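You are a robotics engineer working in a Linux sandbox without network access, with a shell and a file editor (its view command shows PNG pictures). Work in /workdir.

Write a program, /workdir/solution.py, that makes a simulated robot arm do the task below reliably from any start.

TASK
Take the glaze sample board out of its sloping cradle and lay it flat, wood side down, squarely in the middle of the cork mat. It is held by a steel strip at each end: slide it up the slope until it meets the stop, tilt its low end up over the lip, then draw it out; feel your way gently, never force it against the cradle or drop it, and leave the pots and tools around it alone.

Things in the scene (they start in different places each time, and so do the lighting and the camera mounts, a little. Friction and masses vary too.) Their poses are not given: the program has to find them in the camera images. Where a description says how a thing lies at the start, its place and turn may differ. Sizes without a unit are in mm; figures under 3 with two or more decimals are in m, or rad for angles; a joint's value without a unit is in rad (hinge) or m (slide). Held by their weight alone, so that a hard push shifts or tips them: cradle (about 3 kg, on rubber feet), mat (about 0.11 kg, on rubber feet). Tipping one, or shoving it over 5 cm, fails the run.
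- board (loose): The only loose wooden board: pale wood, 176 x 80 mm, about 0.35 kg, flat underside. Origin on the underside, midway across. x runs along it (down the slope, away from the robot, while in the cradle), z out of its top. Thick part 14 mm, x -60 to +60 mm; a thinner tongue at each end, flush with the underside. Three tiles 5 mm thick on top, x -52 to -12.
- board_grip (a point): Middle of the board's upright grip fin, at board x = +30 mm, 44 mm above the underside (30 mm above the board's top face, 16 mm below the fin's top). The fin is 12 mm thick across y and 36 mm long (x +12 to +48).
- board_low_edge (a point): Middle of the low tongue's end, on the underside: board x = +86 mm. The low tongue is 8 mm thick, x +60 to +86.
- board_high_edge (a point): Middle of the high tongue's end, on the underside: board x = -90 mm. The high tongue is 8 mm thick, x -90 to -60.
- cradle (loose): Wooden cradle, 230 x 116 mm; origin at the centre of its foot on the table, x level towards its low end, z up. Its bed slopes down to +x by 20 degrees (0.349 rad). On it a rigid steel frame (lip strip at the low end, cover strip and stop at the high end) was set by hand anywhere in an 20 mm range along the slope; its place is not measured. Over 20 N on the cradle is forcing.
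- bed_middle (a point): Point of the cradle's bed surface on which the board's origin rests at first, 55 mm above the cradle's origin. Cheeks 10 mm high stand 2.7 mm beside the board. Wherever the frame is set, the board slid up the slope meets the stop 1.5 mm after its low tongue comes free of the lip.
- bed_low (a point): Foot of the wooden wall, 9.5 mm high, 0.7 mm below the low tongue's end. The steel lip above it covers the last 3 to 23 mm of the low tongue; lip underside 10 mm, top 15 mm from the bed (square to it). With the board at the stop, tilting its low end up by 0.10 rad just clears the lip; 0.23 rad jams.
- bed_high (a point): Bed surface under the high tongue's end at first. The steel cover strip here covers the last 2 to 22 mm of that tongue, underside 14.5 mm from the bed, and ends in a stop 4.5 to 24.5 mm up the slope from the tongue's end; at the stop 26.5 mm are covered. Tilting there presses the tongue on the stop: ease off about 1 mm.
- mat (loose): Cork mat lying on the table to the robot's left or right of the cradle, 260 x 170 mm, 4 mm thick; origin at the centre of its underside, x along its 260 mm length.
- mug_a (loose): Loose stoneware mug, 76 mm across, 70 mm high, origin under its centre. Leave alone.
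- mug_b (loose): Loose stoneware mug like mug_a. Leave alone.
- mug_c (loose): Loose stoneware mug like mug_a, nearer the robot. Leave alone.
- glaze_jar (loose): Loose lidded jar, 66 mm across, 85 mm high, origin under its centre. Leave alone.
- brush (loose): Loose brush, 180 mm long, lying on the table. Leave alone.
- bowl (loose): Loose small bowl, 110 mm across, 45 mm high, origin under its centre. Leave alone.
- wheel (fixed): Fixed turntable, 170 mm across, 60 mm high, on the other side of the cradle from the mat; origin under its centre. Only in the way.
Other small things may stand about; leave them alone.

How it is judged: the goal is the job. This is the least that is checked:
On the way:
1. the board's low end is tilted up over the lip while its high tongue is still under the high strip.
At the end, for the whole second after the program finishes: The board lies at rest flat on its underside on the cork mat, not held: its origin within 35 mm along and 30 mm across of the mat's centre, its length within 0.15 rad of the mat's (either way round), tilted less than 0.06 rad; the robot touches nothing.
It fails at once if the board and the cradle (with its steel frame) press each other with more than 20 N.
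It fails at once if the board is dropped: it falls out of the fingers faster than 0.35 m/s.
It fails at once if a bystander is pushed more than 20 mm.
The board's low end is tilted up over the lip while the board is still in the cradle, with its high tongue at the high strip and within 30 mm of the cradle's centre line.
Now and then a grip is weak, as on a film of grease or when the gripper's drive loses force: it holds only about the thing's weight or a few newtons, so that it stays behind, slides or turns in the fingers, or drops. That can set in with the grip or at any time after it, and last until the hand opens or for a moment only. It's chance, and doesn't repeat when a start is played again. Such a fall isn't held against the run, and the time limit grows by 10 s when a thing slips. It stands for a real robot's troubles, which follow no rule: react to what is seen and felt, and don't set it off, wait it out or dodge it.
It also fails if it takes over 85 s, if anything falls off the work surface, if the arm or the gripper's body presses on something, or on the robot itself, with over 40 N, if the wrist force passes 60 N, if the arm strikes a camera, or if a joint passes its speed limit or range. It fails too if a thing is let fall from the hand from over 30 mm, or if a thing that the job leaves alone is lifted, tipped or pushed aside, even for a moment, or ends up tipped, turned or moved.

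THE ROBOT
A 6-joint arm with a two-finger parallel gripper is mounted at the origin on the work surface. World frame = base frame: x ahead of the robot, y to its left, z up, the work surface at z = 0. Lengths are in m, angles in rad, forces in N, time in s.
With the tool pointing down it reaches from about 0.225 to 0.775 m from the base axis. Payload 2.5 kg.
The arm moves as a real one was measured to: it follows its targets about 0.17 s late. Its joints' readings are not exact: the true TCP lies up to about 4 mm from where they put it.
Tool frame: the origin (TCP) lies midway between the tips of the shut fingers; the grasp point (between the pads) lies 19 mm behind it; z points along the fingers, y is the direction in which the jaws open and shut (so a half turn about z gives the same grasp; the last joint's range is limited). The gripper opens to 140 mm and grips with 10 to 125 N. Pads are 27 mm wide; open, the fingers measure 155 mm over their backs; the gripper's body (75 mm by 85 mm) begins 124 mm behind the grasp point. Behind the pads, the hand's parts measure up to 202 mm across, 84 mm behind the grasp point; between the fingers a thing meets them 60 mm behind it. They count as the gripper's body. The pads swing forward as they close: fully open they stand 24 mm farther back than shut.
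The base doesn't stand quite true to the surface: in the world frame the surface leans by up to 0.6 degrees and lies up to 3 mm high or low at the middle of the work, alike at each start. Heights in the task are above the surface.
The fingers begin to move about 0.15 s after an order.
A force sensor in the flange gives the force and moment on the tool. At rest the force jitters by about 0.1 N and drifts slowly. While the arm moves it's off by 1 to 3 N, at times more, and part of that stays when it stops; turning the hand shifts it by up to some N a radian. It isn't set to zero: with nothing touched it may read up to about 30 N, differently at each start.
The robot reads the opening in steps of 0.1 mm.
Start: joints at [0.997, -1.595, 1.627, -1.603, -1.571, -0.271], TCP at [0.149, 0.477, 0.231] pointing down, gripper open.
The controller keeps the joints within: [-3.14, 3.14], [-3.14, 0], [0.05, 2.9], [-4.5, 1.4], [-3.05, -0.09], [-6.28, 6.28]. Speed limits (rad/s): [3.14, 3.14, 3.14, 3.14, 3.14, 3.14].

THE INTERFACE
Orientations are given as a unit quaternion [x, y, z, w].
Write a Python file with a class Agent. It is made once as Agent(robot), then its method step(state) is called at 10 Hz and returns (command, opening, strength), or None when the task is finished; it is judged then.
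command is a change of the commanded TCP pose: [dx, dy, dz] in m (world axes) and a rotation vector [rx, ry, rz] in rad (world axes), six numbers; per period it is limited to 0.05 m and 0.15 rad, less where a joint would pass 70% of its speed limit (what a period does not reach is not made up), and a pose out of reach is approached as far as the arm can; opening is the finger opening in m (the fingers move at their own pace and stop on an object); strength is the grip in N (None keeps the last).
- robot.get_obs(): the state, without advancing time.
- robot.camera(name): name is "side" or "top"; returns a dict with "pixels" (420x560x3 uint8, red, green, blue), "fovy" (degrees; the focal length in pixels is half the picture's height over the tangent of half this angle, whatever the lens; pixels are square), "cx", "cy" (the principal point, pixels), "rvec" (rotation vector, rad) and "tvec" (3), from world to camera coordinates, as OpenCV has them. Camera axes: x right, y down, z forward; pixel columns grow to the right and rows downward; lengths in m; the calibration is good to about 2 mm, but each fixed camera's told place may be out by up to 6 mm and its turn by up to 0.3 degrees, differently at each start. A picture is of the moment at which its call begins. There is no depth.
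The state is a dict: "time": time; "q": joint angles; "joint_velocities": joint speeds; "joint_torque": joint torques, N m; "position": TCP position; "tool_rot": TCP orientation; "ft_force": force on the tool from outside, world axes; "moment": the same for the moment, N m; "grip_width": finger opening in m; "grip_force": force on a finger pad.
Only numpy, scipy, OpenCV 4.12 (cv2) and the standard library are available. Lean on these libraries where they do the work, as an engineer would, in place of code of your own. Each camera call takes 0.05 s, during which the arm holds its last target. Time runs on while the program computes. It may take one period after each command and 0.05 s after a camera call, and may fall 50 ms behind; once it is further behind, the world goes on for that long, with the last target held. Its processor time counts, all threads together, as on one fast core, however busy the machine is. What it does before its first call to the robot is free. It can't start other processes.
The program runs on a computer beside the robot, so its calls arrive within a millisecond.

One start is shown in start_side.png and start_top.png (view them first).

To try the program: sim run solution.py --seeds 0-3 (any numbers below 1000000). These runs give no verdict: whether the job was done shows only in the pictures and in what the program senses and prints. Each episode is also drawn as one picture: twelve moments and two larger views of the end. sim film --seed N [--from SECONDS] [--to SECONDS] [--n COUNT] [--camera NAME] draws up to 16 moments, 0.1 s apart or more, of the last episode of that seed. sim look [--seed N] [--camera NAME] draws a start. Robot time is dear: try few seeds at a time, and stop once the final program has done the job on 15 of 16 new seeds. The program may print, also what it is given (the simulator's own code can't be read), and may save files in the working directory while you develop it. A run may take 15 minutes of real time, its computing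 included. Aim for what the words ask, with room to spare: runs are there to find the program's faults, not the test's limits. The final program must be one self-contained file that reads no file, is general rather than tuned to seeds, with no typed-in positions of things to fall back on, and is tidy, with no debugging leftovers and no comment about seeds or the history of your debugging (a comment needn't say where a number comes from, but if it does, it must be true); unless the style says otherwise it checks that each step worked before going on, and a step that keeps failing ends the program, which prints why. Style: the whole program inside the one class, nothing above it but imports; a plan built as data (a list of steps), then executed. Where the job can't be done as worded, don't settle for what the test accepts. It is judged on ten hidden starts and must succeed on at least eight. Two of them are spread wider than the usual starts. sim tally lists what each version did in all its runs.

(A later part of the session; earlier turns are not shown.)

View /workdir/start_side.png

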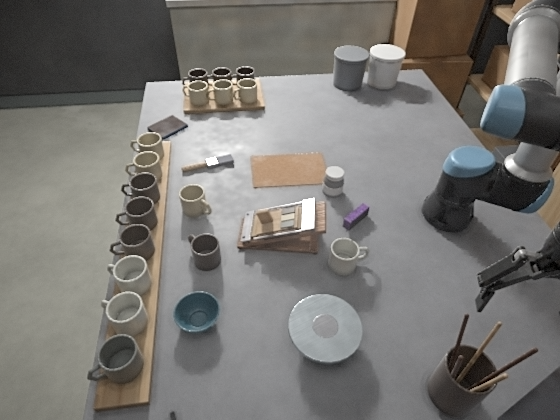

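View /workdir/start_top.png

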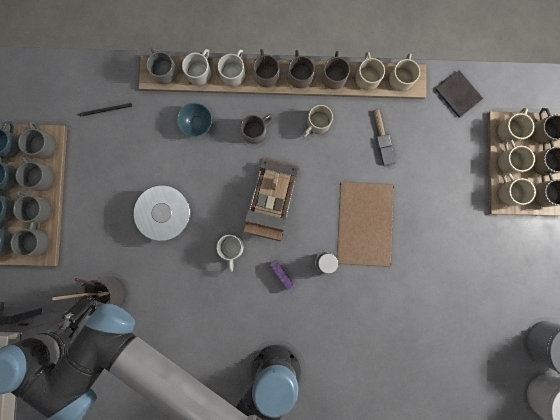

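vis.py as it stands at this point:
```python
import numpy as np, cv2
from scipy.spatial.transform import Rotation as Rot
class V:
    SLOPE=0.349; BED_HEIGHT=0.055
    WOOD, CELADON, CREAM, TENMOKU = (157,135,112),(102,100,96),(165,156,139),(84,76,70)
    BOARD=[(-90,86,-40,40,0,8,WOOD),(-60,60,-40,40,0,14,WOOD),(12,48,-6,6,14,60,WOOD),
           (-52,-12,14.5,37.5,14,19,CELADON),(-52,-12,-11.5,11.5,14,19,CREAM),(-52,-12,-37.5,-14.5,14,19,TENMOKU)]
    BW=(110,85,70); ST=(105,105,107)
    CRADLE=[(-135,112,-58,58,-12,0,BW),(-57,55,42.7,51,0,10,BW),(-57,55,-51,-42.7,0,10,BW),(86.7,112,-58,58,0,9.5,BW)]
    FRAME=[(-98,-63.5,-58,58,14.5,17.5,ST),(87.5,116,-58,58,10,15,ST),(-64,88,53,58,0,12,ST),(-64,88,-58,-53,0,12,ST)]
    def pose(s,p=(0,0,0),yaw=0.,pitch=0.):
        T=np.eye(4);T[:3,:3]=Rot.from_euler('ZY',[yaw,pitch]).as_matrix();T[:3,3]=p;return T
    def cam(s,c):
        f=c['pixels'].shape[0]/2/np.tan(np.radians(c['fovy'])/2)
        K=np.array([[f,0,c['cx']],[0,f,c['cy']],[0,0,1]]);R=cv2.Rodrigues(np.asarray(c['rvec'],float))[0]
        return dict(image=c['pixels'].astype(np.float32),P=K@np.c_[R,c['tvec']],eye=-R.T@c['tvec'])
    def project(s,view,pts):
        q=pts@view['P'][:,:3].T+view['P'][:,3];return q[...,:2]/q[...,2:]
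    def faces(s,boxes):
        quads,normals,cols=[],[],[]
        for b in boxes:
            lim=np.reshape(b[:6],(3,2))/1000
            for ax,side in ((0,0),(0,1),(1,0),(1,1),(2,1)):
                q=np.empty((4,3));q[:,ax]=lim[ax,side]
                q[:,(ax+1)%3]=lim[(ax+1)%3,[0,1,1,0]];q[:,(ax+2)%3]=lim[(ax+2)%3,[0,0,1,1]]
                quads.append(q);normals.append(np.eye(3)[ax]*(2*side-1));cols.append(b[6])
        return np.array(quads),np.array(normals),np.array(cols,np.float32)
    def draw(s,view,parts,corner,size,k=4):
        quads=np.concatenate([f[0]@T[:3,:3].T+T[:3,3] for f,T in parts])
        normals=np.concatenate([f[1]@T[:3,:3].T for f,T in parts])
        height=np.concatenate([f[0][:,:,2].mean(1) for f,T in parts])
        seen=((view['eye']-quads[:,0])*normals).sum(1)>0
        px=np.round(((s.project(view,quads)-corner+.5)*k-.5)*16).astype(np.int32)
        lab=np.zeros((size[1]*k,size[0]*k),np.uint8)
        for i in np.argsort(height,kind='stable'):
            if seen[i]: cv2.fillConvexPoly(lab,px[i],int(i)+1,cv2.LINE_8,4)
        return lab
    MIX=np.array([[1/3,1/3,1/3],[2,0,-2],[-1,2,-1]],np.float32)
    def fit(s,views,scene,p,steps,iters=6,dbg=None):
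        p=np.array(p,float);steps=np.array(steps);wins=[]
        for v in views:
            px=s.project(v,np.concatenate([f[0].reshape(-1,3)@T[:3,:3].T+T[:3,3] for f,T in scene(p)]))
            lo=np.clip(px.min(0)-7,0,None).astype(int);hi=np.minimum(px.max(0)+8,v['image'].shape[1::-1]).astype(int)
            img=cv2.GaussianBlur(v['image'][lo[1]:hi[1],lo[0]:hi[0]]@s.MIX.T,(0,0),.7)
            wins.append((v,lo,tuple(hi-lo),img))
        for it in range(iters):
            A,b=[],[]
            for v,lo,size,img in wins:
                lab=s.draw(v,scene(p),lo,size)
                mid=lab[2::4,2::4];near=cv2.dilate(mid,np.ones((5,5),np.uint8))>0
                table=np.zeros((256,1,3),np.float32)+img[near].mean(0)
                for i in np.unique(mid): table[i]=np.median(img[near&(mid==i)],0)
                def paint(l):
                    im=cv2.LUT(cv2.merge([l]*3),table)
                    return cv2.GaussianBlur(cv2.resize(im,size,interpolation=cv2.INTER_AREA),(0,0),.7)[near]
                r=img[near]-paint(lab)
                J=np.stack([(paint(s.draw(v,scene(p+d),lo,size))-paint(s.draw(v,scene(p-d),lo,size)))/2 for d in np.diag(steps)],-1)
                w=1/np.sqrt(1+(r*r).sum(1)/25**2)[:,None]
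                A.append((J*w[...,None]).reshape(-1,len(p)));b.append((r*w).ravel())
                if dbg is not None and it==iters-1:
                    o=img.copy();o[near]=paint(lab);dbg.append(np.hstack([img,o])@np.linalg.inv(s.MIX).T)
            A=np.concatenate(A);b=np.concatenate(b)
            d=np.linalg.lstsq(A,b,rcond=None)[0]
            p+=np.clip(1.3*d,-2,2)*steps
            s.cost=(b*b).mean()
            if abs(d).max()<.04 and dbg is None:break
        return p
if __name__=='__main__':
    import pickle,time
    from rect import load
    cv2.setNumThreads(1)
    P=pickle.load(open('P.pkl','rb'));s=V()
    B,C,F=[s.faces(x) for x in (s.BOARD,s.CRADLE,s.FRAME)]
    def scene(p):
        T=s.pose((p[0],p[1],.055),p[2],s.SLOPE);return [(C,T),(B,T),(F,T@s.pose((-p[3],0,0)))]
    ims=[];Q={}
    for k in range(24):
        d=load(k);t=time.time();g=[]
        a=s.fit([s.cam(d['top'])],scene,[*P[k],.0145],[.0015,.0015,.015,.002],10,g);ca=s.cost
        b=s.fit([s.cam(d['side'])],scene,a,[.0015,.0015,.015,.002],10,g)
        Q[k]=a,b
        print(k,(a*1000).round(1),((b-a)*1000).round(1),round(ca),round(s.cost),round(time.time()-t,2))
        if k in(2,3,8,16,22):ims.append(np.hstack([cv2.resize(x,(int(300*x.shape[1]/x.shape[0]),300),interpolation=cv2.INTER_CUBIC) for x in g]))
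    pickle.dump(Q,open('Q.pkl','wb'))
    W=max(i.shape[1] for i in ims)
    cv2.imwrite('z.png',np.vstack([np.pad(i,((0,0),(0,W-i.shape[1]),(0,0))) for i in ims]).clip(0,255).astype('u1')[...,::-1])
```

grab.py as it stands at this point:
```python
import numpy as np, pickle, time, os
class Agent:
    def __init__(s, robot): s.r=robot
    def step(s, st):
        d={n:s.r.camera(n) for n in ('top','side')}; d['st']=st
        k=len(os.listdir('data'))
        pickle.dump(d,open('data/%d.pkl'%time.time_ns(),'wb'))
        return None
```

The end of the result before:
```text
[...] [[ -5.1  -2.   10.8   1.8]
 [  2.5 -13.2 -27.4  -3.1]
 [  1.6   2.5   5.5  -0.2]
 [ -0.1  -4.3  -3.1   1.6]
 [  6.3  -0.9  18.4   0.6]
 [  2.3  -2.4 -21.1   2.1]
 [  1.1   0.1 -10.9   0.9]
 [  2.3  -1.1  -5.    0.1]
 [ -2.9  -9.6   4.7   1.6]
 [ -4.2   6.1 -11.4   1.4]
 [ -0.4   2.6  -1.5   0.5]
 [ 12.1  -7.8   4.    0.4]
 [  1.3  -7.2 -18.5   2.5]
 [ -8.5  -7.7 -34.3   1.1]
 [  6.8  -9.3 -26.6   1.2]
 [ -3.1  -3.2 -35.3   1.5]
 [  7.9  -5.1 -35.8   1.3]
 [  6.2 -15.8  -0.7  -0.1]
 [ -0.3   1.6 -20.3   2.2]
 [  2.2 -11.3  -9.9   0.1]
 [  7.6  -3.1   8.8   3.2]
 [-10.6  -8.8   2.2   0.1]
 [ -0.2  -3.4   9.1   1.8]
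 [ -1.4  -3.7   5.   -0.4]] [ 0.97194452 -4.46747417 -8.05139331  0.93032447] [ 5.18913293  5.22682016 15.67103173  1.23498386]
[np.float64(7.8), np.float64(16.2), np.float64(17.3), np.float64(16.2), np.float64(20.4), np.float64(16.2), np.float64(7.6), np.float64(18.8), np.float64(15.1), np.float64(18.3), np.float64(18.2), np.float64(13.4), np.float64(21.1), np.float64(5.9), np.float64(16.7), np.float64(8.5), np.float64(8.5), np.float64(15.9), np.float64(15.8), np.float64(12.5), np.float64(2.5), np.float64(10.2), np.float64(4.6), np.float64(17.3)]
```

```bash
cd /workdir; python3 - <<'E'
src=open('vis.py').read().split("if __name__")[0].replace('class V:','class Agent:')
src+='''
    def __init__(s,robot):
        s.r=robot;s.g=None;s.log=[];s.pics=[];s.open=.14;s.strength=10;s.tag=''
    def step(s,st):
        s.st=st;s.T=np.eye(4);s.T[:3,:3]=Rot.from_quat(st['tool_rot']).as_matrix();s.T[:3,3]=st['position']
        if s.g is None: s.cmd=s.T.copy();s.g=s.run()
        t=next(s.g,None)
        s.log.append(dict(st,cmd=s.cmd.copy(),T=s.T,tag=s.tag,open=s.open))
        if t is None:
            import pickle;pickle.dump((s.log,s.pics,s.bed),open('exp.pkl','wb'));return None
        d=np.r_[t[:3,3]-s.cmd[:3,3],Rot.from_matrix(t[:3,:3]@s.cmd[:3,:3].T).as_rotvec()];s.cmd=t.copy()
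        return d,s.open,s.strength
    def move(s,G,v=.25,w=.8):
        A=s.cmd.copy();dp=G[:3,3]-A[:3,3];dr=Rot.from_matrix(G[:3,:3]@A[:3,:3].T).as_rotvec()
        n=int(max(np.linalg.norm(dp)/v,np.linalg.norm(dr)/w)*15)+2
        for i in range(1,n+1):
            u=i/n;u=u*u*(3-2*u);T=np.eye(4);T[:3,3]=A[:3,3]+u*dp;T[:3,:3]=Rot.from_rotvec(u*dr).as_matrix()@A[:3,:3];yield T
    def wait(s,n):
        for i in range(n): yield s.cmd
    def snap(s): s.pics.append((s.tag,s.T,{n:s.r.camera(n) for n in('top','side')}))
    def F(s): return s.bed[:3,:3].T@(s.st['ft_force']-s.f0)
    def nudge(s,d):
        T=s.cmd.copy();T[:3,3]+=s.bed[:3,:3]@d;return T
    def run(s):
        B,C,F=[s.faces(x) for x in (s.BOARD,s.CRADLE,s.FRAME)]
        def scene(p):
            T=s.pose((p[0],p[1],.055),p[2],s.SLOPE);return [(C,T),(B,T),(F,T@s.pose((-p[3],0,0)))]
        s.snap()
        p=np.array([.572,-.0285,-.208,.018]);s.bed=s.pose((p[0],p[1],.055),p[2],s.SLOPE)
        G=np.diag([1.,-1,-1,1]);G[:3,3]=.03,0,.025
        s.open=.05;s.tag='move'
        H=s.cmd.copy();H[2,3]+=.06;yield from s.move(H)
        yield from s.move(s.bed@s.pose((0,0,.14))@G)
        yield from s.move(s.bed@s.pose((0,0,.05))@G);yield from s.wait(5);s.snap()
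        s.tag='down';yield from s.move(s.bed@G,.05);yield from s.wait(6);s.snap()
        s.f0=s.st['ft_force'].copy();s.tag='close'
        s.open=.034;yield from s.wait(4)
        for i in range(60):
            f=s.F()[1]
            if abs(f)<2.5:s.open=max(0,s.open-.001)
            yield s.nudge([0,np.clip(f*.0001,-.0006,.0006)*(abs(f)>.8),0])
            if s.open<.006:break
        s.open=0;s.strength=60;s.tag='squeeze';yield from s.wait(8);s.snap()
        for sg in (1,-1):
            s.tag='y%d'%sg
            for i in range(40):
                if s.F()[1]*sg<-6:break
                yield s.nudge([0,sg*.0003,0])
            yield from s.wait(5)
        s.tag='mid';yield from s.move(s.nudge([0,.003,0]),.01);yield from s.wait(4)
        s.tag='up'
        for i in range(7): yield s.nudge([0,0,.0001])
        yield from s.wait(5)
        s.tag='slide';f=s.F()
        for i in range(140):
            if s.F()[0]-f[0]>7:break
            yield s.nudge([-.0002,0,0])
        yield from s.wait(6);s.snap();s.tag='back'
        for i in range(10): yield s.nudge([.0001,0,0])
        yield from s.wait(4)
        s.tag='tilt';b0=s.cmd@np.linalg.inv(G)
        for i in range(1,29):
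            th=i*.005
            if np.linalg.norm(s.F())>12:break
            yield b0@s.pose((-.09+.006*th,0,0),0,-th)@s.pose((.09,0,0))@G
        yield from s.wait(5);s.snap();s.tag='draw';b1=s.cmd@np.linalg.inv(G)
        for i in range(1,36):
            if np.linalg.norm(s.F())>12:return
            yield b1@s.pose((i*.001,0,0))@G
        yield from s.wait(5);s.snap();s.tag='lift'
        yield from s.move(s.nudge([0,0,.08]),.1);yield from s.wait(6);s.snap();s.tag='level'
        yield from s.move(s.pose((p[0],p[1],.17),p[2])@G,.1);yield from s.wait(6);s.snap();s.tag='carry'
        yield from s.move(s.pose((p[0],-.28,.17),p[2])@G,.2);yield from s.wait(6);s.snap()
'''
open('exp.py','w').write(src)
E
sim run exp.py --seeds 2
cat > show.py <<'E'
import pickle,numpy as np,sys
from scipy.spatial.transform import Rotation as Rot
np.set_printoptions(suppress=True,precision=2,linewidth=200,floatmode='fixed')
log,pics,bed=pickle.load(open('exp.pkl','rb'))
R=bed[:3,:3];f0=log[0]['ft_force'];m0=log[0]['moment']
for l in log:
    print('%.1f'%l['time'],l['tag'],R.T@(l['cmd'][:3,3]-bed[:3,3])*1000,R.T@(l['T'][:3,3]-l['cmd'][:3,3])*1000,R.T@(l['ft_force']-f0),R.T@(l['moment']-m0)*10,'%.1f %.1f %.1f'%(l['open']*1000,l['grip_width']*1000,l['grip_force']))
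E
python3 show.py > o.txt; awk 'NR>60 && NR<290' o.txt | cut -c1-150
```

```text
seed 2: ran (47.9 s)
  peaks (forces smoothed over 0.04 s; joint_speed as a share of its limit): {'wrist_N': 9.58, 'joint_speed': 0.25}
seed 2 drawn, picture: /workdir/pics/film_27_2.png
1 run
6.1 move [30.00  0.00 75.00] [-0.04  0.01  1.64] [-1.02 -0.64 -0.51] [ 1.00 -8.02  0.45] 50.0 50.1 0.0
6.2 move [30.00  0.00 75.00] [-0.01  0.01  0.52] [-0.41 -0.74 -0.02] [ 0.93 -7.98  0.54] 50.0 50.1 0.0
6.3 move [30.00  0.00 75.00] [-0.01 -0.00  0.16] [-0.11 -1.28 -0.05] [ 1.05 -7.94  0.64] 50.0 50.1 0.0
6.4 down [30.00  0.00 75.00] [-0.00  0.00  0.05] [-0.85 -1.62  0.04] [ 0.91 -8.01  0.73] 50.0 50.1 0.0
6.6 down [30.00  0.00 74.44] [0.00 0.00 0.52] [-0.89 -1.75 -0.21] [ 0.92 -7.82  0.63] 50.0 50.1 0.0
6.7 down [30.00 -0.00 72.85] [ 0.01 -0.00  1.72] [-0.27 -1.37  0.15] [ 1.13 -7.78  0.48] 50.0 50.1 0.0
6.8 down [30.00 -0.00 70.39] [ 0.03 -0.01  3.07] [ 0.16 -1.07  0.06] [ 0.91 -7.68  0.73] 50.0 50.1 0.0
6.9 down [30.00  0.00 67.19] [ 0.01 -0.00  4.25] [-0.92 -1.09  0.23] [ 0.94 -8.09  0.56] 50.0 50.1 0.0
7.0 down [30.00 -0.00 63.40] [ 0.03 -0.00  5.35] [-0.90 -1.22  0.44] [ 0.93 -7.81  0.55] 50.0 50.1 0.0
7.1 down [30.00 -0.00 59.18] [ 0.03 -0.00  6.17] [-1.61 -1.48  0.03] [ 1.08 -7.94  0.25] 50.0 50.1 0.0
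7.2 down [30.00 -0.00 54.66] [ 0.04 -0.00  6.78] [-1.85 -1.45  0.21] [ 0.90 -7.96  0.29] 50.0 50.1 0.0
7.3 down [30.00 -0.00 50.00] [0.04 0.00 7.14] [-1.16 -1.36  0.35] [ 0.94 -8.01  0.42] 50.0 50.1 0.0
7.4 down [30.00  0.00 45.34] [ 0.03 -0.00  7.28] [-1.40 -0.83 -0.03] [ 1.04 -7.98  0.46] 50.0 50.1 0.0
7.5 down [30.00  0.00 40.82] [ 0.03 -0.00  7.19] [-1.30 -1.23 -0.21] [ 1.15 -7.89  0.38] 50.0 50.1 0.0
7.6 down [30.00  0.00 36.60] [ 0.02 -0.01  6.87] [-1.21 -1.31  0.46] [ 0.83 -7.99  0.55] 50.0 50.1 0.0
7.7 down [30.00 -0.00 32.81] [0.01 0.00 6.31] [-0.69 -1.00 -0.72] [ 1.04 -7.85  0.59] 50.0 50.1 0.0
7.8 down [30.00 -0.00 29.61] [ 0.01 -0.00  5.52] [-1.46 -1.09 -0.40] [ 0.89 -7.82  0.44] 50.0 50.1 0.0
7.9 down [30.00 -0.00 27.15] [-0.00  0.00  4.50] [-1.68 -1.93 -0.74] [ 1.03 -7.87  0.50] 50.0 50.1 0.0
8.0 down [30.00 -0.00 25.56] [-0.01 -0.00  3.25] [-0.73 -1.64  0.40] [ 1.01 -7.88  0.41] 50.0 50.1 0.0
8.1 down [30.00 -0.00 25.00] [-0.01  0.00  1.81] [-1.16 -1.38  1.06] [ 0.95 -7.93  0.35] 50.0 50.1 0.0
8.2 down [30.00 -0.00 25.00] [-0.02  0.01  0.64] [-1.12 -1.08  0.39] [ 1.05 -7.88  0.48] 50.0 50.1 0.0
8.3 down [30.00 -0.00 25.00] [-0.01 -0.00  0.20] [-1.52 -0.96  0.16] [ 0.88 -7.97  0.42] 50.0 50.1 0.0
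8.4 down [30.00 -0.00 25.00] [-0.01  0.00  0.07] [-1.18 -1.11  0.02] [ 0.98 -7.91  0.41] 50.0 50.1 0.0
8.5 down [30.00 -0.00 25.00] [-0.00  0.00  0.02] [-0.99 -1.08 -0.09] [ 0.88 -8.01  0.54] 50.0 50.1 0.0
8.6 down [30.00 -0.00 25.00] [-0.00  0.00  0.00] [-1.16 -1.44  0.14] [ 0.90 -7.85  0.33] 50.0 50.1 0.0
8.7 close [30.00 -0.00 25.00] [-0.00  0.00  0.00] [-1.10 -1.44  0.17] [ 1.07 -7.85  0.55] 34.0 50.1 0.0
8.9 close [30.00 -0.00 25.00] [0.00 0.00 0.00] [-0.85 -1.14 -0.29] [ 1.22 -7.98  0.55] 34.0 50.1 0.0
9.0 close [30.00 -0.00 25.00] [0.00 0.00 0.00] [-0.88 -1.24 -0.09] [ 0.91 -7.82  0.55] 34.0 40.1 0.0
9.1 close [30.00 -0.00 25.00] [0.00 0.00 0.00] [-0.98 -1.23 -0.03] [ 0.98 -7.97  0.58] 34.0 34.0 0.0
9.2 close [30.00 -0.00 25.00] [-0.00  0.00 -0.00] [-1.33 -1.18  0.04] [ 1.00 -7.99  0.48] 33.0 34.0 0.0
9.3 close [30.00 -0.00 25.00] [-0.00  0.00 -0.00] [-1.09 -1.40 -0.16] [ 0.90 -7.91  0.63] 32.0 34.0 0.0
9.4 close [30.00 -0.00 25.00] [-0.00  0.00 -0.00] [-1.14 -1.22  0.08] [ 0.91 -7.94  0.60] 31.0 33.0 0.0
9.5 close [30.00 -0.00 25.00] [0.00 0.00 0.00] [-0.80 -0.93  0.01] [ 0.92 -7.88  0.46] 30.0 32.0 0.0
9.6 close [30.00 -0.00 25.00] [-0.00  0.00 -0.00] [-1.04 -1.40  0.05] [ 1.01 -8.01  0.47] 29.0 31.0 0.0
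9.7 close [30.00 -0.00 25.00] [0.00 0.00 0.00] [-1.25 -1.21  0.02] [ 1.07 -7.77  0.45] 28.0 30.0 0.0
9.8 close [30.00 -0.00 25.00] [-0.00  0.00 -0.00] [-0.91 -1.32  0.27] [ 0.85 -7.84  0.48] 27.0 29.0 0.0
9.9 close [30.00 -0.00 25.00] [-0.00  0.00 -0.00] [-1.26 -1.12  0.18] [ 1.00 -7.91  0.48] 26.0 28.1 0.0
10.0 close [30.00 -0.00 25.00] [0.00 0.00 0.00] [-1.20 -1.24  0.10] [ 1.14 -8.00  0.48] 25.0 27.1 0.0
10.1 close [30.00 -0.00 25.00] [0.00 0.00 0.00] [-1.34 -1.15 -0.36] [ 0.91 -7.86  0.61] 24.0 26.1 0.0
10.2 close [30.00 -0.00 25.00] [-0.00  0.00 -0.00] [-1.32 -1.39  0.30] [ 1.01 -7.83  0.49] 23.0 25.1 0.0
10.3 close [30.00 -0.00 25.00] [-0.00  0.00 -0.00] [-1.02 -1.41  0.01] [ 0.93 -7.85  0.65] 22.0 24.0 0.0
10.4 close [30.00 -0.00 25.00] [-0.00  0.00 -0.00] [-1.31 -1.30 -0.10] [ 1.19 -7.81  0.61] 21.0 23.0 0.0
10.5 close [30.00 -0.00 25.00] [-0.00  0.00 -0.00] [-1.20 -1.30  0.08] [ 0.95 -7.93  0.52] 20.0 22.0 0.0
10.6 close [30.00 -0.00 25.00] [0.00 0.00 0.00] [-1.47 -1.38  0.06] [ 0.93 -7.87  0.56] 19.0 21.0 0.0
10.7 close [30.00 -0.00 25.00] [-0.00  0.00 -0.00] [-0.77 -1.10  0.02] [ 0.90 -7.75  0.46] 18.0 20.0 0.0
10.8 close [30.00 -0.00 25.00] [-0.00  0.00 -0.00] [-1.32 -1.32  0.31] [ 1.08 -7.86  0.48] 17.0 19.0 0.0
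10.9 close [30.00 -0.00 25.00] [-0.00  0.00 -0.00] [-1.01 -1.20  0.15] [ 0.99 -8.03  0.29] 16.0 18.0 0.0
11.0 close [30.00 -0.00 25.00] [-0.00  0.00 -0.00] [-1.04 -1.10  0.02] [ 1.03 -7.86  0.58] 15.0 17.1 0.0
11.1 close [30.00 -0.00 25.00] [-0.00  0.00 -0.00] [-1.12 -1.08 -0.07] [ 0.98 -7.91  0.46] 14.0 16.1 0.0
11.2 close [30.00 -0.00 25.00] [-0.00  0.00 -0.00] [-1.24 -0.97  0.34] [ 0.95 -8.10  0.53] 13.0 15.1 0.0
11.3 close [30.00 -0.00 25.00] [0.00 0.00 0.00] [-1.25 -1.27 -0.01] [ 0.79 -7.77  0.53] 12.0 14.1 0.0
11.4 close [30.00 -0.00 25.00] [0.00 0.00 0.00] [-0.75 -1.21  0.02] [ 0.88 -7.92  0.49] 11.0 13.0 0.0
11.5 close [30.00 -0.00 25.00] [0.01 0.09 0.00] [-1.00 -1.10  0.12] [ 2.73 -8.15  0.65] 10.0 12.1 1.0
11.6 close [30.00 -0.00 25.00] [0.02 0.08 0.06] [-0.98 -0.42  0.44] [ 2.58 -8.04  0.49] 9.0 11.7 10.0
11.7 close [30.00  0.10 25.00] [ 0.02 -0.01  0.06] [-0.80 -0.54  0.32] [ 2.06 -8.18  0.52] 8.0 11.7 10.0
11.8 close [30.00  0.19 25.00] [ 0.02 -0.04  0.05] [-1.21 -0.31  0.12] [ 1.73 -8.04  0.50] 7.0 11.7 10.0
11.9 close [30.00  0.31 25.00] [ 0.01 -0.10  0.05] [-0.92 -0.97  0.46] [ 1.10 -7.95  0.39] 6.0 11.7 10.0
12.0 squeeze [30.00  0.31 25.00] [ 0.01 -0.06  0.04] [-0.58 -1.08  0.41] [-0.19 -7.96  0.63] 0.0 11.7 10.0
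12.1 squeeze [30.00  0.31 25.00] [ 0.07 -0.05  0.21] [-0.47 -1.36  1.97] [ 0.24 -7.48  0.54] 0.0 10.1 58.9
12.2 squeeze [30.00  0.31 25.00] [ 0.07 -0.05  0.21] [-1.06 -1.34  1.76] [-0.12 -7.35  0.63] 0.0 10.1 58.9
12.3 squeeze [30.00  0.31 25.00] [ 0.07 -0.05  0.20] [-0.87 -1.28  1.91] [-0.06 -7.36  0.64] 0.0 10.1 58.9
12.4 squeeze [30.00  0.31 25.00] [ 0.07 -0.05  0.20] [-0.60 -1.66  1.95] [-0.13 -7.55  0.71] 0.0 10.1 58.9
12.5 squeeze [30.00  0.31 25.00] [ 0.07 -0.06  0.20] [-0.60 -1.84  1.52] [-0.36 -7.44  0.63] 0.0 10.1 58.9
12.6 squeeze [30.00  0.31 25.00] [ 0.07 -0.06  0.20] [-0.72 -1.79  1.54] [-0.29 -7.39  0.69] 0.0 10.1 58.9
12.7 squeeze [30.00  0.31 25.00] [ 0.07 -0.06  0.20] [-0.62 -1.92  2.17] [-0.32 -7.46  0.86] 0.0 10.1 58.9
12.8 y1 [30.00  0.31 25.00] [ 0.07 -0.06  0.20] [-0.44 -1.28  1.76] [-0.47 -7.30  0.66] 0.0 10.1 58.9
13.0 y1 [30.00  0.61 25.00] [ 0.06 -0.35  0.20] [-0.32 -2.06  1.88] [-1.22 -7.40  0.75] 0.0 10.1 58.8
13.1 y1 [30.00  0.91 25.00] [ 0.07 -0.59  0.20] [-0.94 -2.79  2.05] [-4.50 -6.98  0.64] 0.0 10.1 58.8
13.2 y1 [30.00  1.21 25.00] [ 0.07 -0.82  0.20] [-0.82 -3.87  1.47] [-8.00 -7.33  1.04] 0.0 10.1 58.8
13.3 y1 [30.00  1.51 25.00] [ 0.12 -0.92  0.20] [-0.68 -4.31  1.59] [-9.09 -9.13  1.16] 0.0 10.1 58.8
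13.4 y1 [30.00  1.81 25.00] [ 0.17 -0.96  0.20] [-0.04 -4.90  1.78] [ -9.32 -10.36   1.83] 0.0 10.1 58.8
13.5 y1 [30.00  2.11 25.00] [ 0.19 -0.97  0.20] [ 0.22 -4.81  1.33] [ -9.27 -11.23   1.90] 0.0 10.1 58.8
13.6 y1 [30.00  2.41 25.00] [ 0.21 -0.97  0.20] [ 0.02 -5.00  1.14] [ -9.13 -11.70   1.93] 0.0 10.1 58.8
13.7 y1 [30.00  2.71 25.00] [ 0.21 -0.96  0.20] [ 0.62 -4.80  0.85] [ -9.29 -11.71   1.89] 0.0 10.1 58.8
13.8 y1 [30.00  3.01 25.00] [ 0.22 -0.96  0.19] [ 0.73 -4.68  0.76] [ -9.32 -11.71   1.85] 0.0 10.1 58.8
13.9 y1 [30.00  3.31 25.00] [ 0.22 -0.96  0.19] [ 1.19 -4.37  0.89] [ -9.15 -11.81   1.89] 0.0 10.1 58.8
14.0 y1 [30.00  3.61 25.00] [ 0.22 -0.96  0.19] [ 0.96 -4.87  0.53] [ -9.26 -12.11   2.08] 0.0 10.1 58.8
14.1 y1 [30.00  3.91 25.00] [ 0.22 -0.96  0.19] [ 1.09 -4.56  0.91] [ -9.25 -12.08   1.90] 0.0 10.1 58.8
14.2 y1 [30.00  4.21 25.00] [ 0.22 -1.02  0.19] [ 0.94 -5.67  0.68] [-12.25 -11.68   1.98] 0.0 10.1 58.8
14.3 y1 [30.00  4.51 25.00] [ 0.22 -1.24  0.20] [ 0.91 -6.64  1.19] [-16.94 -11.07   2.02] 0.0 10.1 58.9
14.4 y1 [30.00  4.81 25.00] [ 0.22 -1.45  0.23] [ 0.62 -8.21  1.14] [-21.32 -10.35   1.98] 0.0 10.1 58.9
14.5 y1 [30.00  4.81 25.00] [ 0.23 -1.37  0.27] [ 0.24 -9.56  1.38] [-25.09  -9.70   2.00] 0.0 10.1 58.9
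14.6 y1 [30.00  4.81 25.00] [ 0.23 -1.34  0.27] [ 0.44 -9.46  1.51] [-26.63  -9.53   2.09] 0.0 10.1 58.9
14.7 y1 [30.00  4.81 25.00] [ 0.22 -1.33  0.28] [ 0.21 -9.56  1.61] [-26.94  -9.44   2.03] 0.0 10.1 59.0
14.8 y1 [30.00  4.81 25.00] [ 0.22 -1.32  0.29] [ 0.27 -9.73  1.31] [-26.93  -9.51   2.15] 0.0 10.1 59.0
14.9 y-1 [30.00  4.81 25.00] [ 0.22 -1.33  0.29] [ 0.19 -9.48  1.73] [-27.20  -9.48   2.10] 0.0 10.1 59.0
15.0 y-1 [30.00  4.51 25.00] [ 0.23 -1.06  0.28] [ 0.29 -9.17  1.58] [-26.70  -9.48   2.15] 0.0 10.1 59.0
15.1 y-1 [30.00  4.21 25.00] [ 0.23 -0.90  0.28] [-0.11 -8.81  1.39] [-25.06 -10.08   2.07] 0.0 10.1 58.9
15.2 y-1 [30.00  3.91 25.00] [ 0.23 -0.67  0.26] [ 0.38 -7.69  1.09] [-21.01 -10.61   1.86] 0.0 10.1 59.0
15.3 y-1 [30.00  3.61 25.00] [ 0.23 -0.47  0.23] [ 0.67 -6.42  0.82] [-16.77 -11.30   1.71] 0.0 10.1 58.9
15.4 y-1 [30.00  3.31 25.00] [ 0.23 -0.26  0.19] [ 0.61 -5.10  1.09] [-12.13 -11.87   1.73] 0.0 10.1 58.9
15.5 y-1 [30.00  3.01 25.00] [ 0.23 -0.02  0.19] [ 0.60 -3.12  1.23] [ -7.24 -12.29   1.73] 0.0 10.1 58.9
15.6 y-1 [30.00  2.71 25.00] [0.22 0.22 0.19] [ 0.60 -1.90  0.97] [ -2.16 -12.80   1.60] 0.0 10.1 58.9
15.7 y-1 [30.00  2.41 25.00] [0.23 0.46 0.20] [ 1.15 -0.20  1.40] [  2.51 -13.12   1.33] 0.0 10.1 59.0
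15.8 y-1 [30.00  2.11 25.00] [0.24 0.65 0.20] [1.17 1.08 1.45] [  5.91 -13.65   0.86] 0.0 10.1 59.0
15.9 y-1 [30.00  1.81 25.00] [0.23 0.80 0.22] [1.07 2.15 1.13] [  8.47 -13.88   0.38] 0.0 10.1 59.2
16.0 y-1 [30.00  1.51 25.00] [0.21 0.80 0.14] [0.53 1.74 0.61] [  8.93 -13.85  -0.08] 0.0 11.1 28.5
16.1 y-1 [30.00  1.21 25.00] [0.21 0.85 0.15] [0.43 2.13 1.03] [  9.49 -13.63  -0.22] 0.0 11.1 28.0
16.2 y-1 [30.00  0.91 25.00] [0.20 0.88 0.16] [0.38 2.34 1.28] [ 10.00 -13.31  -0.74] 0.0 11.1 27.9
16.3 y-1 [30.00  0.61 25.00] [0.19 0.89 0.16] [0.71 2.18 1.43] [ 10.25 -12.88  -0.49] 0.0 11.1 27.9
16.4 y-1 [30.00  0.31 25.00] [0.19 0.90 0.16] [0.95 2.38 0.98] [ 10.34 -12.67  -0.51] 0.0 11.1 27.9
16.5 y-1 [30.00  0.01 25.00] [0.20 1.00 0.28] [0.82 3.50 2.73] [ 14.28 -11.50  -0.80] 0.0 10.0 62.0
16.6 y-1 [30.00 -0.29 25.00] [0.20 1.01 0.28] [0.25 2.61 1.76] [ 11.17 -12.38  -0.95] 0.0 10.0 62.0
16.7 y-1 [30.00 -0.59 25.00] [0.20 1.00 0.28] [0.26 3.44 2.91] [ 12.78 -11.64  -0.95] 0.0 10.0 62.0
16.8 y-1 [30.00 -0.89 25.00] [0.20 1.01 0.28] [0.25 3.38 2.57] [ 14.76 -11.86  -0.97] 0.0 10.0 62.0
16.9 y-1 [30.00 -1.19 25.00] [0.20 1.01 0.29] [0.18 2.09 1.94] [ 11.06 -12.23  -0.85] 0.0 10.0 62.0
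17.0 y-1 [30.00 -1.49 25.00] [0.20 1.01 0.29] [0.62 2.51 2.51] [ 13.14 -11.57  -0.92] 0.0 10.0 62.0
17.1 y-1 [30.00 -1.79 25.00] [0.20 1.02 0.29] [0.38 3.65 2.18] [ 15.08 -11.69  -0.92] 0.0 10.0 62.0
17.2 y-1 [30.00 -2.09 25.00] [0.21 1.02 0.30] [0.43 2.46 1.24] [ 11.36 -12.39  -0.83] 0.0 10.0 62.0
17.3 y-1 [30.00 -2.39 25.00] [0.20 1.01 0.29] [0.11 2.98 2.18] [ 12.99 -11.75  -0.99] 0.0 10.0 62.1
17.4 y-1 [30.00 -2.69 25.00] [0.20 1.02 0.29] [-0.06  3.59  2.05] [ 15.12 -11.49  -1.02] 0.0 10.0 62.1
17.5 y-1 [30.00 -2.99 25.00] [0.20 1.03 0.30] [0.86 2.60 1.04] [ 11.83 -12.29  -1.14] 0.0 10.0 62.0
17.6 y-1 [30.00 -3.29 25.00] [0.20 1.02 0.30] [0.60 2.70 2.41] [ 12.55 -11.77  -0.93] 0.0 10.0 62.1
17.7 y-1 [30.00 -3.59 25.00] [0.21 1.02 0.30] [0.60 3.41 2.09] [ 15.06 -11.66  -0.99] 0.0 10.0 62.1
17.8 y-1 [30.00 -3.89 25.00] [0.21 1.06 0.31] [0.39 3.72 2.33] [ 16.08 -11.84  -1.04] 0.0 10.0 62.1
17.9 y-1 [30.00 -4.19 25.00] [0.21 1.27 0.34] [-0.14  5.32  2.65] [ 20.55 -11.62  -1.16] 0.0 10.0 62.1
18.0 y-1 [30.00 -4.19 25.00] [0.21 1.19 0.37] [0.40 6.21 3.19] [ 24.39 -11.54  -1.28] 0.0 10.0 62.2
18.1 y-1 [30.00 -4.19 25.00] [0.21 1.15 0.39] [0.20 6.83 3.22] [ 25.73 -11.60  -1.23] 0.0 10.0 62.2
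18.2 y-1 [30.00 -4.19 25.00] [0.21 1.14 0.40] [-0.02  6.73  3.38] [ 25.90 -11.73  -1.30] 0.0 10.0 62.2
18.3 y-1 [30.00 -4.19 25.00] [0.21 1.14 0.39] [0.12 6.99 3.50] [ 26.07 -11.69  -1.25] 0.0 10.0 62.2
18.4 mid [30.00 -4.19 25.00] [0.21 1.14 0.39] [0.45 7.07 3.29] [ 26.17 -11.79  -1.22] 0.0 10.0 62.2
18.5 mid [30.00 -3.97 25.00] [0.21 0.95 0.39] [-0.01  7.16  3.11] [ 25.58 -11.72  -1.23] 0.0 10.0 62.2
18.6 mid [30.00 -3.42 25.00] [0.20 0.51 0.38] [0.43 6.40 2.78] [ 23.88 -11.45  -1.31] 0.0 10.0 62.2
18.7 mid [30.00 -2.69 25.00] [ 0.20 -0.07  0.35] [0.31 3.98 2.60] [ 17.38 -11.77  -1.05] 0.0 10.0 62.1
18.8 mid [30.00 -1.97 25.00] [ 0.19 -0.57  0.28] [0.48 1.85 1.56] [  8.24 -12.19  -1.03] 0.0 10.0 62.0
18.9 mid [30.00 -1.42 25.00] [ 0.19 -0.94  0.23] [ 0.02 -1.50  1.17] [ -2.93 -11.50  -0.65] 0.0 10.0 62.0
19.0 mid [30.00 -1.19 25.00] [ 0.20 -0.94  0.23] [-0.11 -3.27  0.85] [ -7.67 -11.47   0.55] 0.0 10.0 61.9
19.1 mid [30.00 -1.19 25.00] [ 0.21 -0.69  0.23] [-0.28 -3.76  0.93] [ -9.41 -11.68   1.05] 0.0 10.0 61.9
19.2 mid [30.00 -1.19 25.00] [ 0.22 -0.58  0.23] [-0.27 -3.87  1.04] [ -9.61 -11.71   1.40] 0.0 10.0 61.9
19.3 mid [30.00 -1.19 25.00] [ 0.22 -0.54  0.23] [ 0.12 -3.76  1.08] [ -9.65 -11.83   1.38] 0.0 10.0 61.9
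19.4 up [30.00 -1.19 25.00] [ 0.22 -0.53  0.23] [ 0.12 -3.90  1.24] [ -9.77 -11.70   1.27] 0.0 10.0 61.9
19.5 up [30.00 -1.19 25.10] [ 0.22 -0.52  0.13] [ 0.17 -3.74  0.70] [ -9.71 -12.01   1.22] 0.0 10.0 61.9
19.6 up [30.00 -1.19 25.20] [ 0.22 -0.46  0.04] [ 0.02 -3.14  0.03] [ -8.42 -12.70   1.33] 0.0 10.0 61.8
19.7 up [30.00 -1.19 25.30] [ 0.21 -0.39 -0.04] [ 0.48 -2.93 -0.91] [ -6.80 -13.43   1.22] 0.0 10.0 61.7
19.8 up [30.00 -1.19 25.40] [ 0.18 -0.30 -0.13] [ 0.26 -2.29 -1.39] [ -5.03 -13.81   1.27] 0.0 10.0 61.6
19.9 up [30.00 -1.19 25.50] [ 0.15 -0.22 -0.21] [ 0.47 -1.82 -2.53] [ -3.42 -13.91   1.19] 0.0 10.0 61.5
20.0 up [30.00 -1.19 25.60] [ 0.11 -0.16 -0.29] [ 0.76 -1.44 -3.18] [ -2.45 -13.83   1.46] 0.0 10.0 61.5
20.1 up [30.00 -1.19 25.70] [ 0.09 -0.12 -0.35] [ 0.51 -1.50 -3.75] [ -1.83 -13.61   1.31] 0.0 10.0 61.5
20.2 up [30.00 -1.19 25.70] [ 0.06 -0.10 -0.29] [ 0.18 -1.40 -3.81] [ -1.36 -13.36   1.12] 0.0 10.0 61.4
20.3 up [30.00 -1.19 25.70] [ 0.06 -0.09 -0.26] [ 0.01 -1.54 -3.98] [ -1.21 -13.43   1.06] 0.0 10.0 61.4
20.4 up [30.00 -1.19 25.70] [ 0.06 -0.08 -0.25] [ 0.14 -1.21 -3.82] [ -1.06 -13.45   1.01] 0.0 10.0 61.4
20.5 up [30.00 -1.19 25.70] [ 0.05 -0.07 -0.25] [ 0.29 -1.41 -4.08] [ -1.17 -13.50   1.10] 0.0 10.0 61.4
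20.6 slide [30.00 -1.19 25.70] [ 0.06 -0.08 -0.25] [ 0.15 -1.47 -4.06] [ -1.00 -13.35   1.24] 0.0 10.0 61.4
20.7 slide [29.80 -1.19 25.70] [ 0.25 -0.08 -0.24] [ 0.36 -1.31 -4.02] [ -0.89 -13.98   1.24] 0.0 10.0 61.4
20.8 slide [29.60 -1.19 25.70] [ 0.39 -0.07 -0.21] [ 0.73 -1.51 -3.57] [ -0.46 -15.14   1.02] 0.0 10.0 61.4
20.9 slide [29.40 -1.19 25.70] [ 0.43 -0.05 -0.20] [ 0.63 -1.74 -3.54] [ -0.01 -15.53   0.89] 0.0 10.0 61.4
21.0 slide [29.20 -1.19 25.70] [ 0.45 -0.04 -0.20] [ 0.90 -0.89 -3.58] [  0.24 -15.39   0.98] 0.0 10.0 61.4
21.1 slide [29.00 -1.19 25.70] [ 0.45 -0.03 -0.20] [ 1.26 -0.36 -3.71] [  0.43 -15.37   1.02] 0.0 10.0 61.4
21.2 slide [28.80 -1.19 25.70] [ 0.45 -0.02 -0.20] [ 0.76 -1.03 -3.94] [  0.61 -15.49   0.70] 0.0 10.0 61.4
21.3 slide [28.60 -1.19 25.70] [ 0.45 -0.02 -0.20] [ 0.65 -0.56 -4.01] [  0.55 -15.56   0.86] 0.0 10.0 61.4
21.4 slide [28.40 -1.19 25.70] [ 0.45 -0.02 -0.20] [ 1.22 -0.87 -3.87] [  0.63 -15.65   0.65] 0.0 10.0 61.4
21.5 slide [28.20 -1.19 25.70] [ 0.45 -0.02 -0.20] [ 1.24 -0.63 -3.60] [  0.60 -15.39   0.70] 0.0 10.0 61.4
21.6 slide [28.00 -1.19 25.70] [ 0.45 -0.02 -0.20] [ 0.73 -1.00 -3.43] [  0.43 -15.51   0.74] 0.0 10.0 61.4
21.7 slide [27.80 -1.19 25.70] [ 0.45 -0.01 -0.20] [ 1.08 -1.07 -3.08] [  0.54 -15.51   0.75] 0.0 10.0 61.4
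21.8 slide [27.60 -1.19 25.70] [ 0.45 -0.01 -0.20] [ 1.21 -1.14 -3.57] [  0.66 -15.44   0.73] 0.0 10.0 61.4
21.9 slide [27.40 -1.19 25.70] [ 0.45 -0.01 -0.20] [ 1.37 -1.34 -3.59] [  0.61 -15.49   0.73] 0.0 10.0 61.4
22.0 slide [27.20 -1.19 25.70] [ 0.45 -0.01 -0.20] [ 1.49 -1.40 -3.23] [  0.68 -15.57   0.65] 0.0 10.0 61.4
22.1 slide [27.00 -1.19 25.70] [ 0.45 -0.01 -0.20] [ 1.50 -1.44 -3.48] [  0.70 -15.50   0.77] 0.0 10.0 61.4
22.2 slide [26.80 -1.19 25.70] [ 0.45 -0.01 -0.20] [ 1.10 -1.17 -3.41] [  0.65 -15.54   0.76] 0.0 10.0 61.4
22.3 slide [26.60 -1.19 25.70] [ 0.45 -0.01 -0.20] [ 1.64 -0.90 -3.05] [  0.67 -15.60   0.72] 0.0 10.0 61.4
22.4 slide [26.40 -1.19 25.70] [ 0.45 -0.00 -0.20] [ 1.45 -1.54 -3.41] [  0.54 -15.42   0.90] 0.0 10.0 61.4
22.5 slide [26.20 -1.19 25.70] [ 0.44 -0.01 -0.21] [ 1.20 -1.85 -3.59] [  0.52 -15.48   0.72] 0.0 10.0 61.4
22.6 slide [26.00 -1.19 25.70] [ 0.45 -0.01 -0.20] [ 1.43 -1.90 -3.75] [  0.91 -15.45   0.84] 0.0 10.0 61.4
22.7 slide [25.80 -1.19 25.70] [ 0.45 -0.00 -0.20] [ 1.36 -1.80 -3.13] [  0.80 -15.44   0.80] 0.0 10.0 61.4
22.8 slide [25.60 -1.19 25.70] [ 0.44 -0.01 -0.20] [ 1.30 -2.08 -3.32] [  0.77 -15.50   0.66] 0.0 10.0 61.4
22.9 slide [25.40 -1.19 25.70] [ 0.45 -0.00 -0.21] [ 1.18 -1.62 -3.29] [  0.66 -15.42   0.95] 0.0 10.0 61.4
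23.0 slide [25.20 -1.19 25.70] [ 0.44 -0.01 -0.21] [ 0.97 -1.74 -3.03] [  0.72 -15.33   0.73] 0.0 10.0 61.4
23.1 slide [25.00 -1.19 25.70] [ 0.45 -0.00 -0.20] [ 1.29 -1.30 -3.15] [  0.72 -15.59   0.69] 0.0 10.0 61.4
23.2 slide [24.80 -1.19 25.70] [ 0.44 -0.01 -0.21] [ 1.11 -1.27 -2.87] [  0.66 -15.35   0.71] 0.0 10.0 61.4
23.3 slide [24.60 -1.19 25.70] [ 0.44 -0.01 -0.20] [ 1.16 -1.43 -2.88] [  0.77 -15.40   0.81] 0.0 10.0 61.4
23.4 slide [24.40 -1.19 25.70] [ 0.44 -0.00 -0.21] [ 1.00 -1.05 -3.14] [  0.65 -15.62   0.76] 0.0 10.0 61.4
23.5 slide [24.20 -1.19 25.70] [ 0.44 -0.01 -0.21] [ 0.36 -1.71 -2.75] [  0.74 -15.46   0.62] 0.0 10.0 61.4
23.6 slide [24.00 -1.19 25.70] [ 0.44 -0.01 -0.21] [ 0.44 -1.70 -3.14] [  0.66 -15.38   0.65] 0.0 10.0 61.4
23.7 slide [23.80 -1.19 25.70] [ 0.44 -0.00 -0.21] [ 0.65 -1.62 -2.72] [  0.65 -15.41   0.69] 0.0 10.0 61.4
23.8 slide [23.60 -1.19 25.70] [ 0.44 -0.01 -0.21] [ 0.95 -1.56 -2.71] [  0.67 -15.37   0.66] 0.0 10.0 61.4
23.9 slide [23.40 -1.19 25.70] [ 0.44 -0.00 -0.21] [ 0.44 -1.64 -2.69] [  0.54 -15.44   0.65] 0.0 10.0 61.4
24.0 slide [23.20 -1.19 25.70] [ 0.44 -0.01 -0.21] [ 0.81 -1.42 -2.83] [  0.58 -15.36   0.63] 0.0 10.0 61.4
24.1 slide [23.00 -1.19 25.70] [ 0.44 -0.00 -0.22] [ 1.06 -1.60 -2.90] [  0.63 -15.48   0.77] 0.0 10.0 61.4
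24.2 slide [22.80 -1.19 25.70] [ 0.44  0.00 -0.21] [ 0.69 -1.53 -2.43] [  0.68 -15.32   0.57] 0.0 10.0 61.4
24.3 slide [22.60 -1.19 25.70] [ 0.44 -0.01 -0.21] [ 0.91 -1.20 -2.63] [  0.64 -15.45   0.64] 0.0 10.0 61.4
24.4 slide [22.40 -1.19 25.70] [ 0.44 -0.00 -0.21] [ 1.12 -1.72 -2.83] [  0.53 -15.44   0.83] 0.0 10.0 61.4
24.5 slide [22.20 -1.19 25.70] [ 0.44 -0.01 -0.21] [ 1.23 -1.64 -2.74] [  0.65 -15.36   0.64] 0.0 10.0 61.4
24.6 slide [22.00 -1.19 25.70] [ 0.44 -0.00 -0.21] [ 1.04 -1.55 -2.55] [  0.63 -15.49   0.81] 0.0 10.0 61.4
24.7 slide [21.80 -1.19 25.70] [ 0.44 -0.00 -0.21] [ 1.65 -1.45 -2.81] [  0.77 -15.53   0.80] 0.0 10.0 61.4
24.8 slide [21.60 -1.19 25.70] [ 0.44 -0.00 -0.22] [ 1.19 -1.41 -2.82] [  0.76 -15.28   0.68] 0.0 10.0 61.4
24.9 slide [21.40 -1.19 25.70] [ 0.43 -0.00 -0.21] [ 1.08 -1.63 -2.65] [  0.50 -15.31   0.73] 0.0 10.0 61.4
25.0 slide [21.20 -1.19 25.70] [ 0.43 -0.01 -0.22] [ 1.06 -1.23 -2.67] [  0.65 -15.32   0.87] 0.0 10.0 61.4
25.1 slide [21.00 -1.19 25.70] [ 0.43 -0.00 -0.22] [ 1.53 -1.41 -2.54] [  0.55 -15.35   0.83] 0.0 10.0 61.4
25.2 slide [20.80 -1.19 25.70] [ 0.44 -0.01 -0.22] [ 1.32 -1.53 -3.30] [  0.68 -15.30   0.84] 0.0 10.0 61.4
25.3 slide [20.60 -1.19 25.70] [ 0.43 -0.01 -0.22] [ 1.51 -1.41 -3.58] [  0.78 -15.29   0.71] 0.0 10.0 61.4
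25.4 slide [20.40 -1.19 25.70] [ 0.44 -0.00 -0.22] [ 1.30 -1.37 -3.16] [  0.63 -15.39   0.85] 0.0 10.0 61.4
25.5 slide [20.20 -1.19 25.70] [ 0.43 -0.01 -0.22] [ 0.84 -1.68 -3.27] [  0.73 -15.58   0.70] 0.0 10.0 61.4
25.6 slide [20.00 -1.19 25.70] [ 0.43 -0.00 -0.22] [ 1.15 -2.06 -2.98] [  0.74 -15.25   0.92] 0.0 10.0 61.4
25.7 slide [19.80 -1.19 25.70] [ 0.43  0.00 -0.22] [ 0.78 -1.59 -3.29] [  0.72 -15.25   0.65] 0.0 10.0 61.4
25.8 slide [19.60 -1.19 25.70] [ 0.43 -0.00 -0.22] [ 1.26 -1.55 -3.00] [  0.71 -15.24   0.75] 0.0 10.0 61.4
25.9 slide [19.40 -1.19 25.70] [ 0.43  0.00 -0.22] [ 1.61 -1.88 -3.20] [  0.70 -15.29   0.63] 0.0 10.0 61.4
26.0 slide [19.20 -1.19 25.70] [ 0.43 -0.01 -0.22] [ 1.48 -1.41 -3.05] [  0.68 -15.22   0.79] 0.0 10.0 61.4
26.1 slide [19.00 -1.19 25.70] [ 0.43  0.00 -0.22] [ 1.51 -1.68 -3.06] [  0.70 -15.18   0.87] 0.0 10.0 61.4
26.2 slide [18.80 -1.19 25.70] [ 0.43 -0.01 -0.23] [ 1.53 -1.85 -3.00] [  0.66 -15.32   0.85] 0.0 10.0 61.4
26.3 slide [18.60 -1.19 25.70] [ 0.43 -0.00 -0.22] [ 1.33 -1.76 -3.12] [  0.83 -15.16   0.81] 0.0 10.0 61.4
26.4 slide [18.40 -1.19 25.70] [ 0.43 -0.00 -0.23] [ 1.16 -1.77 -3.64] [  0.88 -15.32   0.72] 0.0 10.0 61.4
26.5 slide [18.20 -1.19 25.70] [ 0.43 -0.00 -0.23] [ 1.41 -1.70 -3.80] [  0.82 -15.17   0.69] 0.0 10.0 61.4
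26.6 slide [18.00 -1.19 25.70] [ 0.43 -0.00 -0.23] [ 1.37 -2.16 -3.67] [  0.81 -15.38   0.89] 0.0 10.0 61.4
26.7 slide [17.80 -1.19 25.70] [ 0.42 -0.00 -0.23] [ 1.27 -2.30 -4.03] [  0.91 -15.37   0.78] 0.0 10.0 61.4
26.8 slide [17.60 -1.19 25.70] [ 0.43 -0.00 -0.23] [ 1.04 -2.10 -3.65] [  0.69 -15.22   0.71] 0.0 10.0 61.4
26.9 slide [17.40 -1.19 25.70] [ 0.43  0.00 -0.23] [ 1.01 -2.40 -3.39] [  0.88 -15.22   0.61] 0.0 10.0 61.4
27.0 slide [17.20 -1.19 25.70] [ 0.43 -0.00 -0.23] [ 1.00 -2.36 -3.84] [  0.89 -15.26   0.68] 0.0 10.0 61.4
27.1 slide [17.00 -1.19 25.70] [ 0.42 -0.01 -0.23] [ 1.17 -1.96 -3.38] [  0.95 -15.35   0.73] 0.0 10.0 61.4
27.2 slide [16.80 -1.19 25.70] [ 0.43 -0.00 -0.23] [ 0.90 -2.44 -3.92] [  0.88 -15.35   0.55] 0.0 10.0 61.4
27.3 slide [16.60 -1.19 25.70] [ 0.42  0.00 -0.23] [ 1.08 -2.20 -3.44] [  0.78 -15.20   0.81] 0.0 10.0 61.4
27.4 slide [16.40 -1.19 25.70] [ 0.43 -0.01 -0.23] [ 0.77 -2.27 -3.37] [  0.83 -15.33   0.69] 0.0 10.0 61.4
27.5 slide [16.20 -1.19 25.70] [ 0.43 -0.00 -0.23] [ 1.17 -2.18 -3.61] [  0.74 -15.18   0.72] 0.0 10.0 61.4
27.6 slide [16.00 -1.19 25.70] [ 0.42  0.00 -0.24] [ 1.00 -2.42 -3.47] [  0.78 -15.26   0.55] 0.0 10.0 61.4
27.7 slide [15.80 -1.19 25.70] [ 0.42 -0.00 -0.23] [ 0.94 -2.39 -3.33] [  0.76 -15.20   0.56] 0.0 10.0 61.4
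27.8 slide [15.60 -1.19 25.70] [ 0.42  0.00 -0.23] [ 1.22 -1.96 -3.40] [  0.70 -15.26   0.44] 0.0 10.0 61.4
27.9 slide [15.40 -1.19 25.70] [ 0.42 -0.00 -0.23] [ 1.12 -2.18 -3.45] [  0.75 -15.31   0.68] 0.0 10.0 61.4
28.0 slide [15.20 -1.19 25.70] [ 0.42  0.00 -0.23] [ 1.35 -1.60 -3.54] [  0.90 -15.18   0.78] 0.0 10.0 61.4
28.1 slide [15.00 -1.19 25.70] [ 0.42 -0.00 -0.23] [ 1.09 -1.75 -3.20] [  0.80 -15.23   0.61] 0.0 10.0 61.4
28.2 slide [14.80 -1.19 25.70] [ 0.42  0.00 -0.23] [ 1.18 -1.69 -3.28] [  0.75 -15.17   0.74] 0.0 10.0 61.4
28.3 slide [14.60 -1.19 25.70] [ 0.42  0.00 -0.23] [ 1.07 -1.57 -3.41] [  0.75 -15.13   0.67] 0.0 10.0 61.4
28.4 slide [14.40 -1.19 25.70] [ 0.42  0.00 -0.24] [ 1.34 -1.25 -3.76] [  0.93 -15.27   0.70] 0.0 10.0 61.4
28.5 slide [14.20 -1.19 25.70] [ 0.41  0.00 -0.24] [ 1.21 -1.54 -3.16] [  0.89 -15.18   0.79] 0.0 10.0 61.4
28.6 slide [14.00 -1.19 25.70] [ 0.42 -0.00 -0.23] [ 1.28 -1.64 -3.29] [  0.76 -15.11   0.77] 0.0 10.0 61.4
28.7 slide [13.80 -1.19 25.70] [ 0.42  0.00 -0.23] [ 1.42 -2.22 -3.02] [  0.78 -15.18   0.66] 0.0 10.0 61.4
28.8 slide [13.60 -1.19 25.70] [ 0.42 -0.00 -0.23] [ 1.73 -1.96 -3.00] [  0.60 -15.19   0.85] 0.0 10.0 61.4
28.9 slide [13.40 -1.19 25.70] [ 0.42 -0.00 -0.24] [ 1.29 -1.68 -3.02] [  0.69 -14.99   0.76] 0.0 10.0 61.4
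29.0 slide [13.20 -1.19 25.70] [ 0.42  0.00 -0.23] [ 1.61 -1.78 -3.26] [  0.72 -15.06   0.78] 0.0 10.0 61.4
29.1 slide [13.00 -1.19 25.70] [ 0.41 -0.00 -0.24] [ 1.81 -1.56 -3.02] [  0.93 -15.22   0.74] 0.0 10.0 61.4
29.2 slide [12.80 -1.19 25.70] [ 0.42  0.00 -0.24] [ 1.36 -1.85 -2.89] [  0.73 -15.21   0.70] 0.0 10.0 61.4
```

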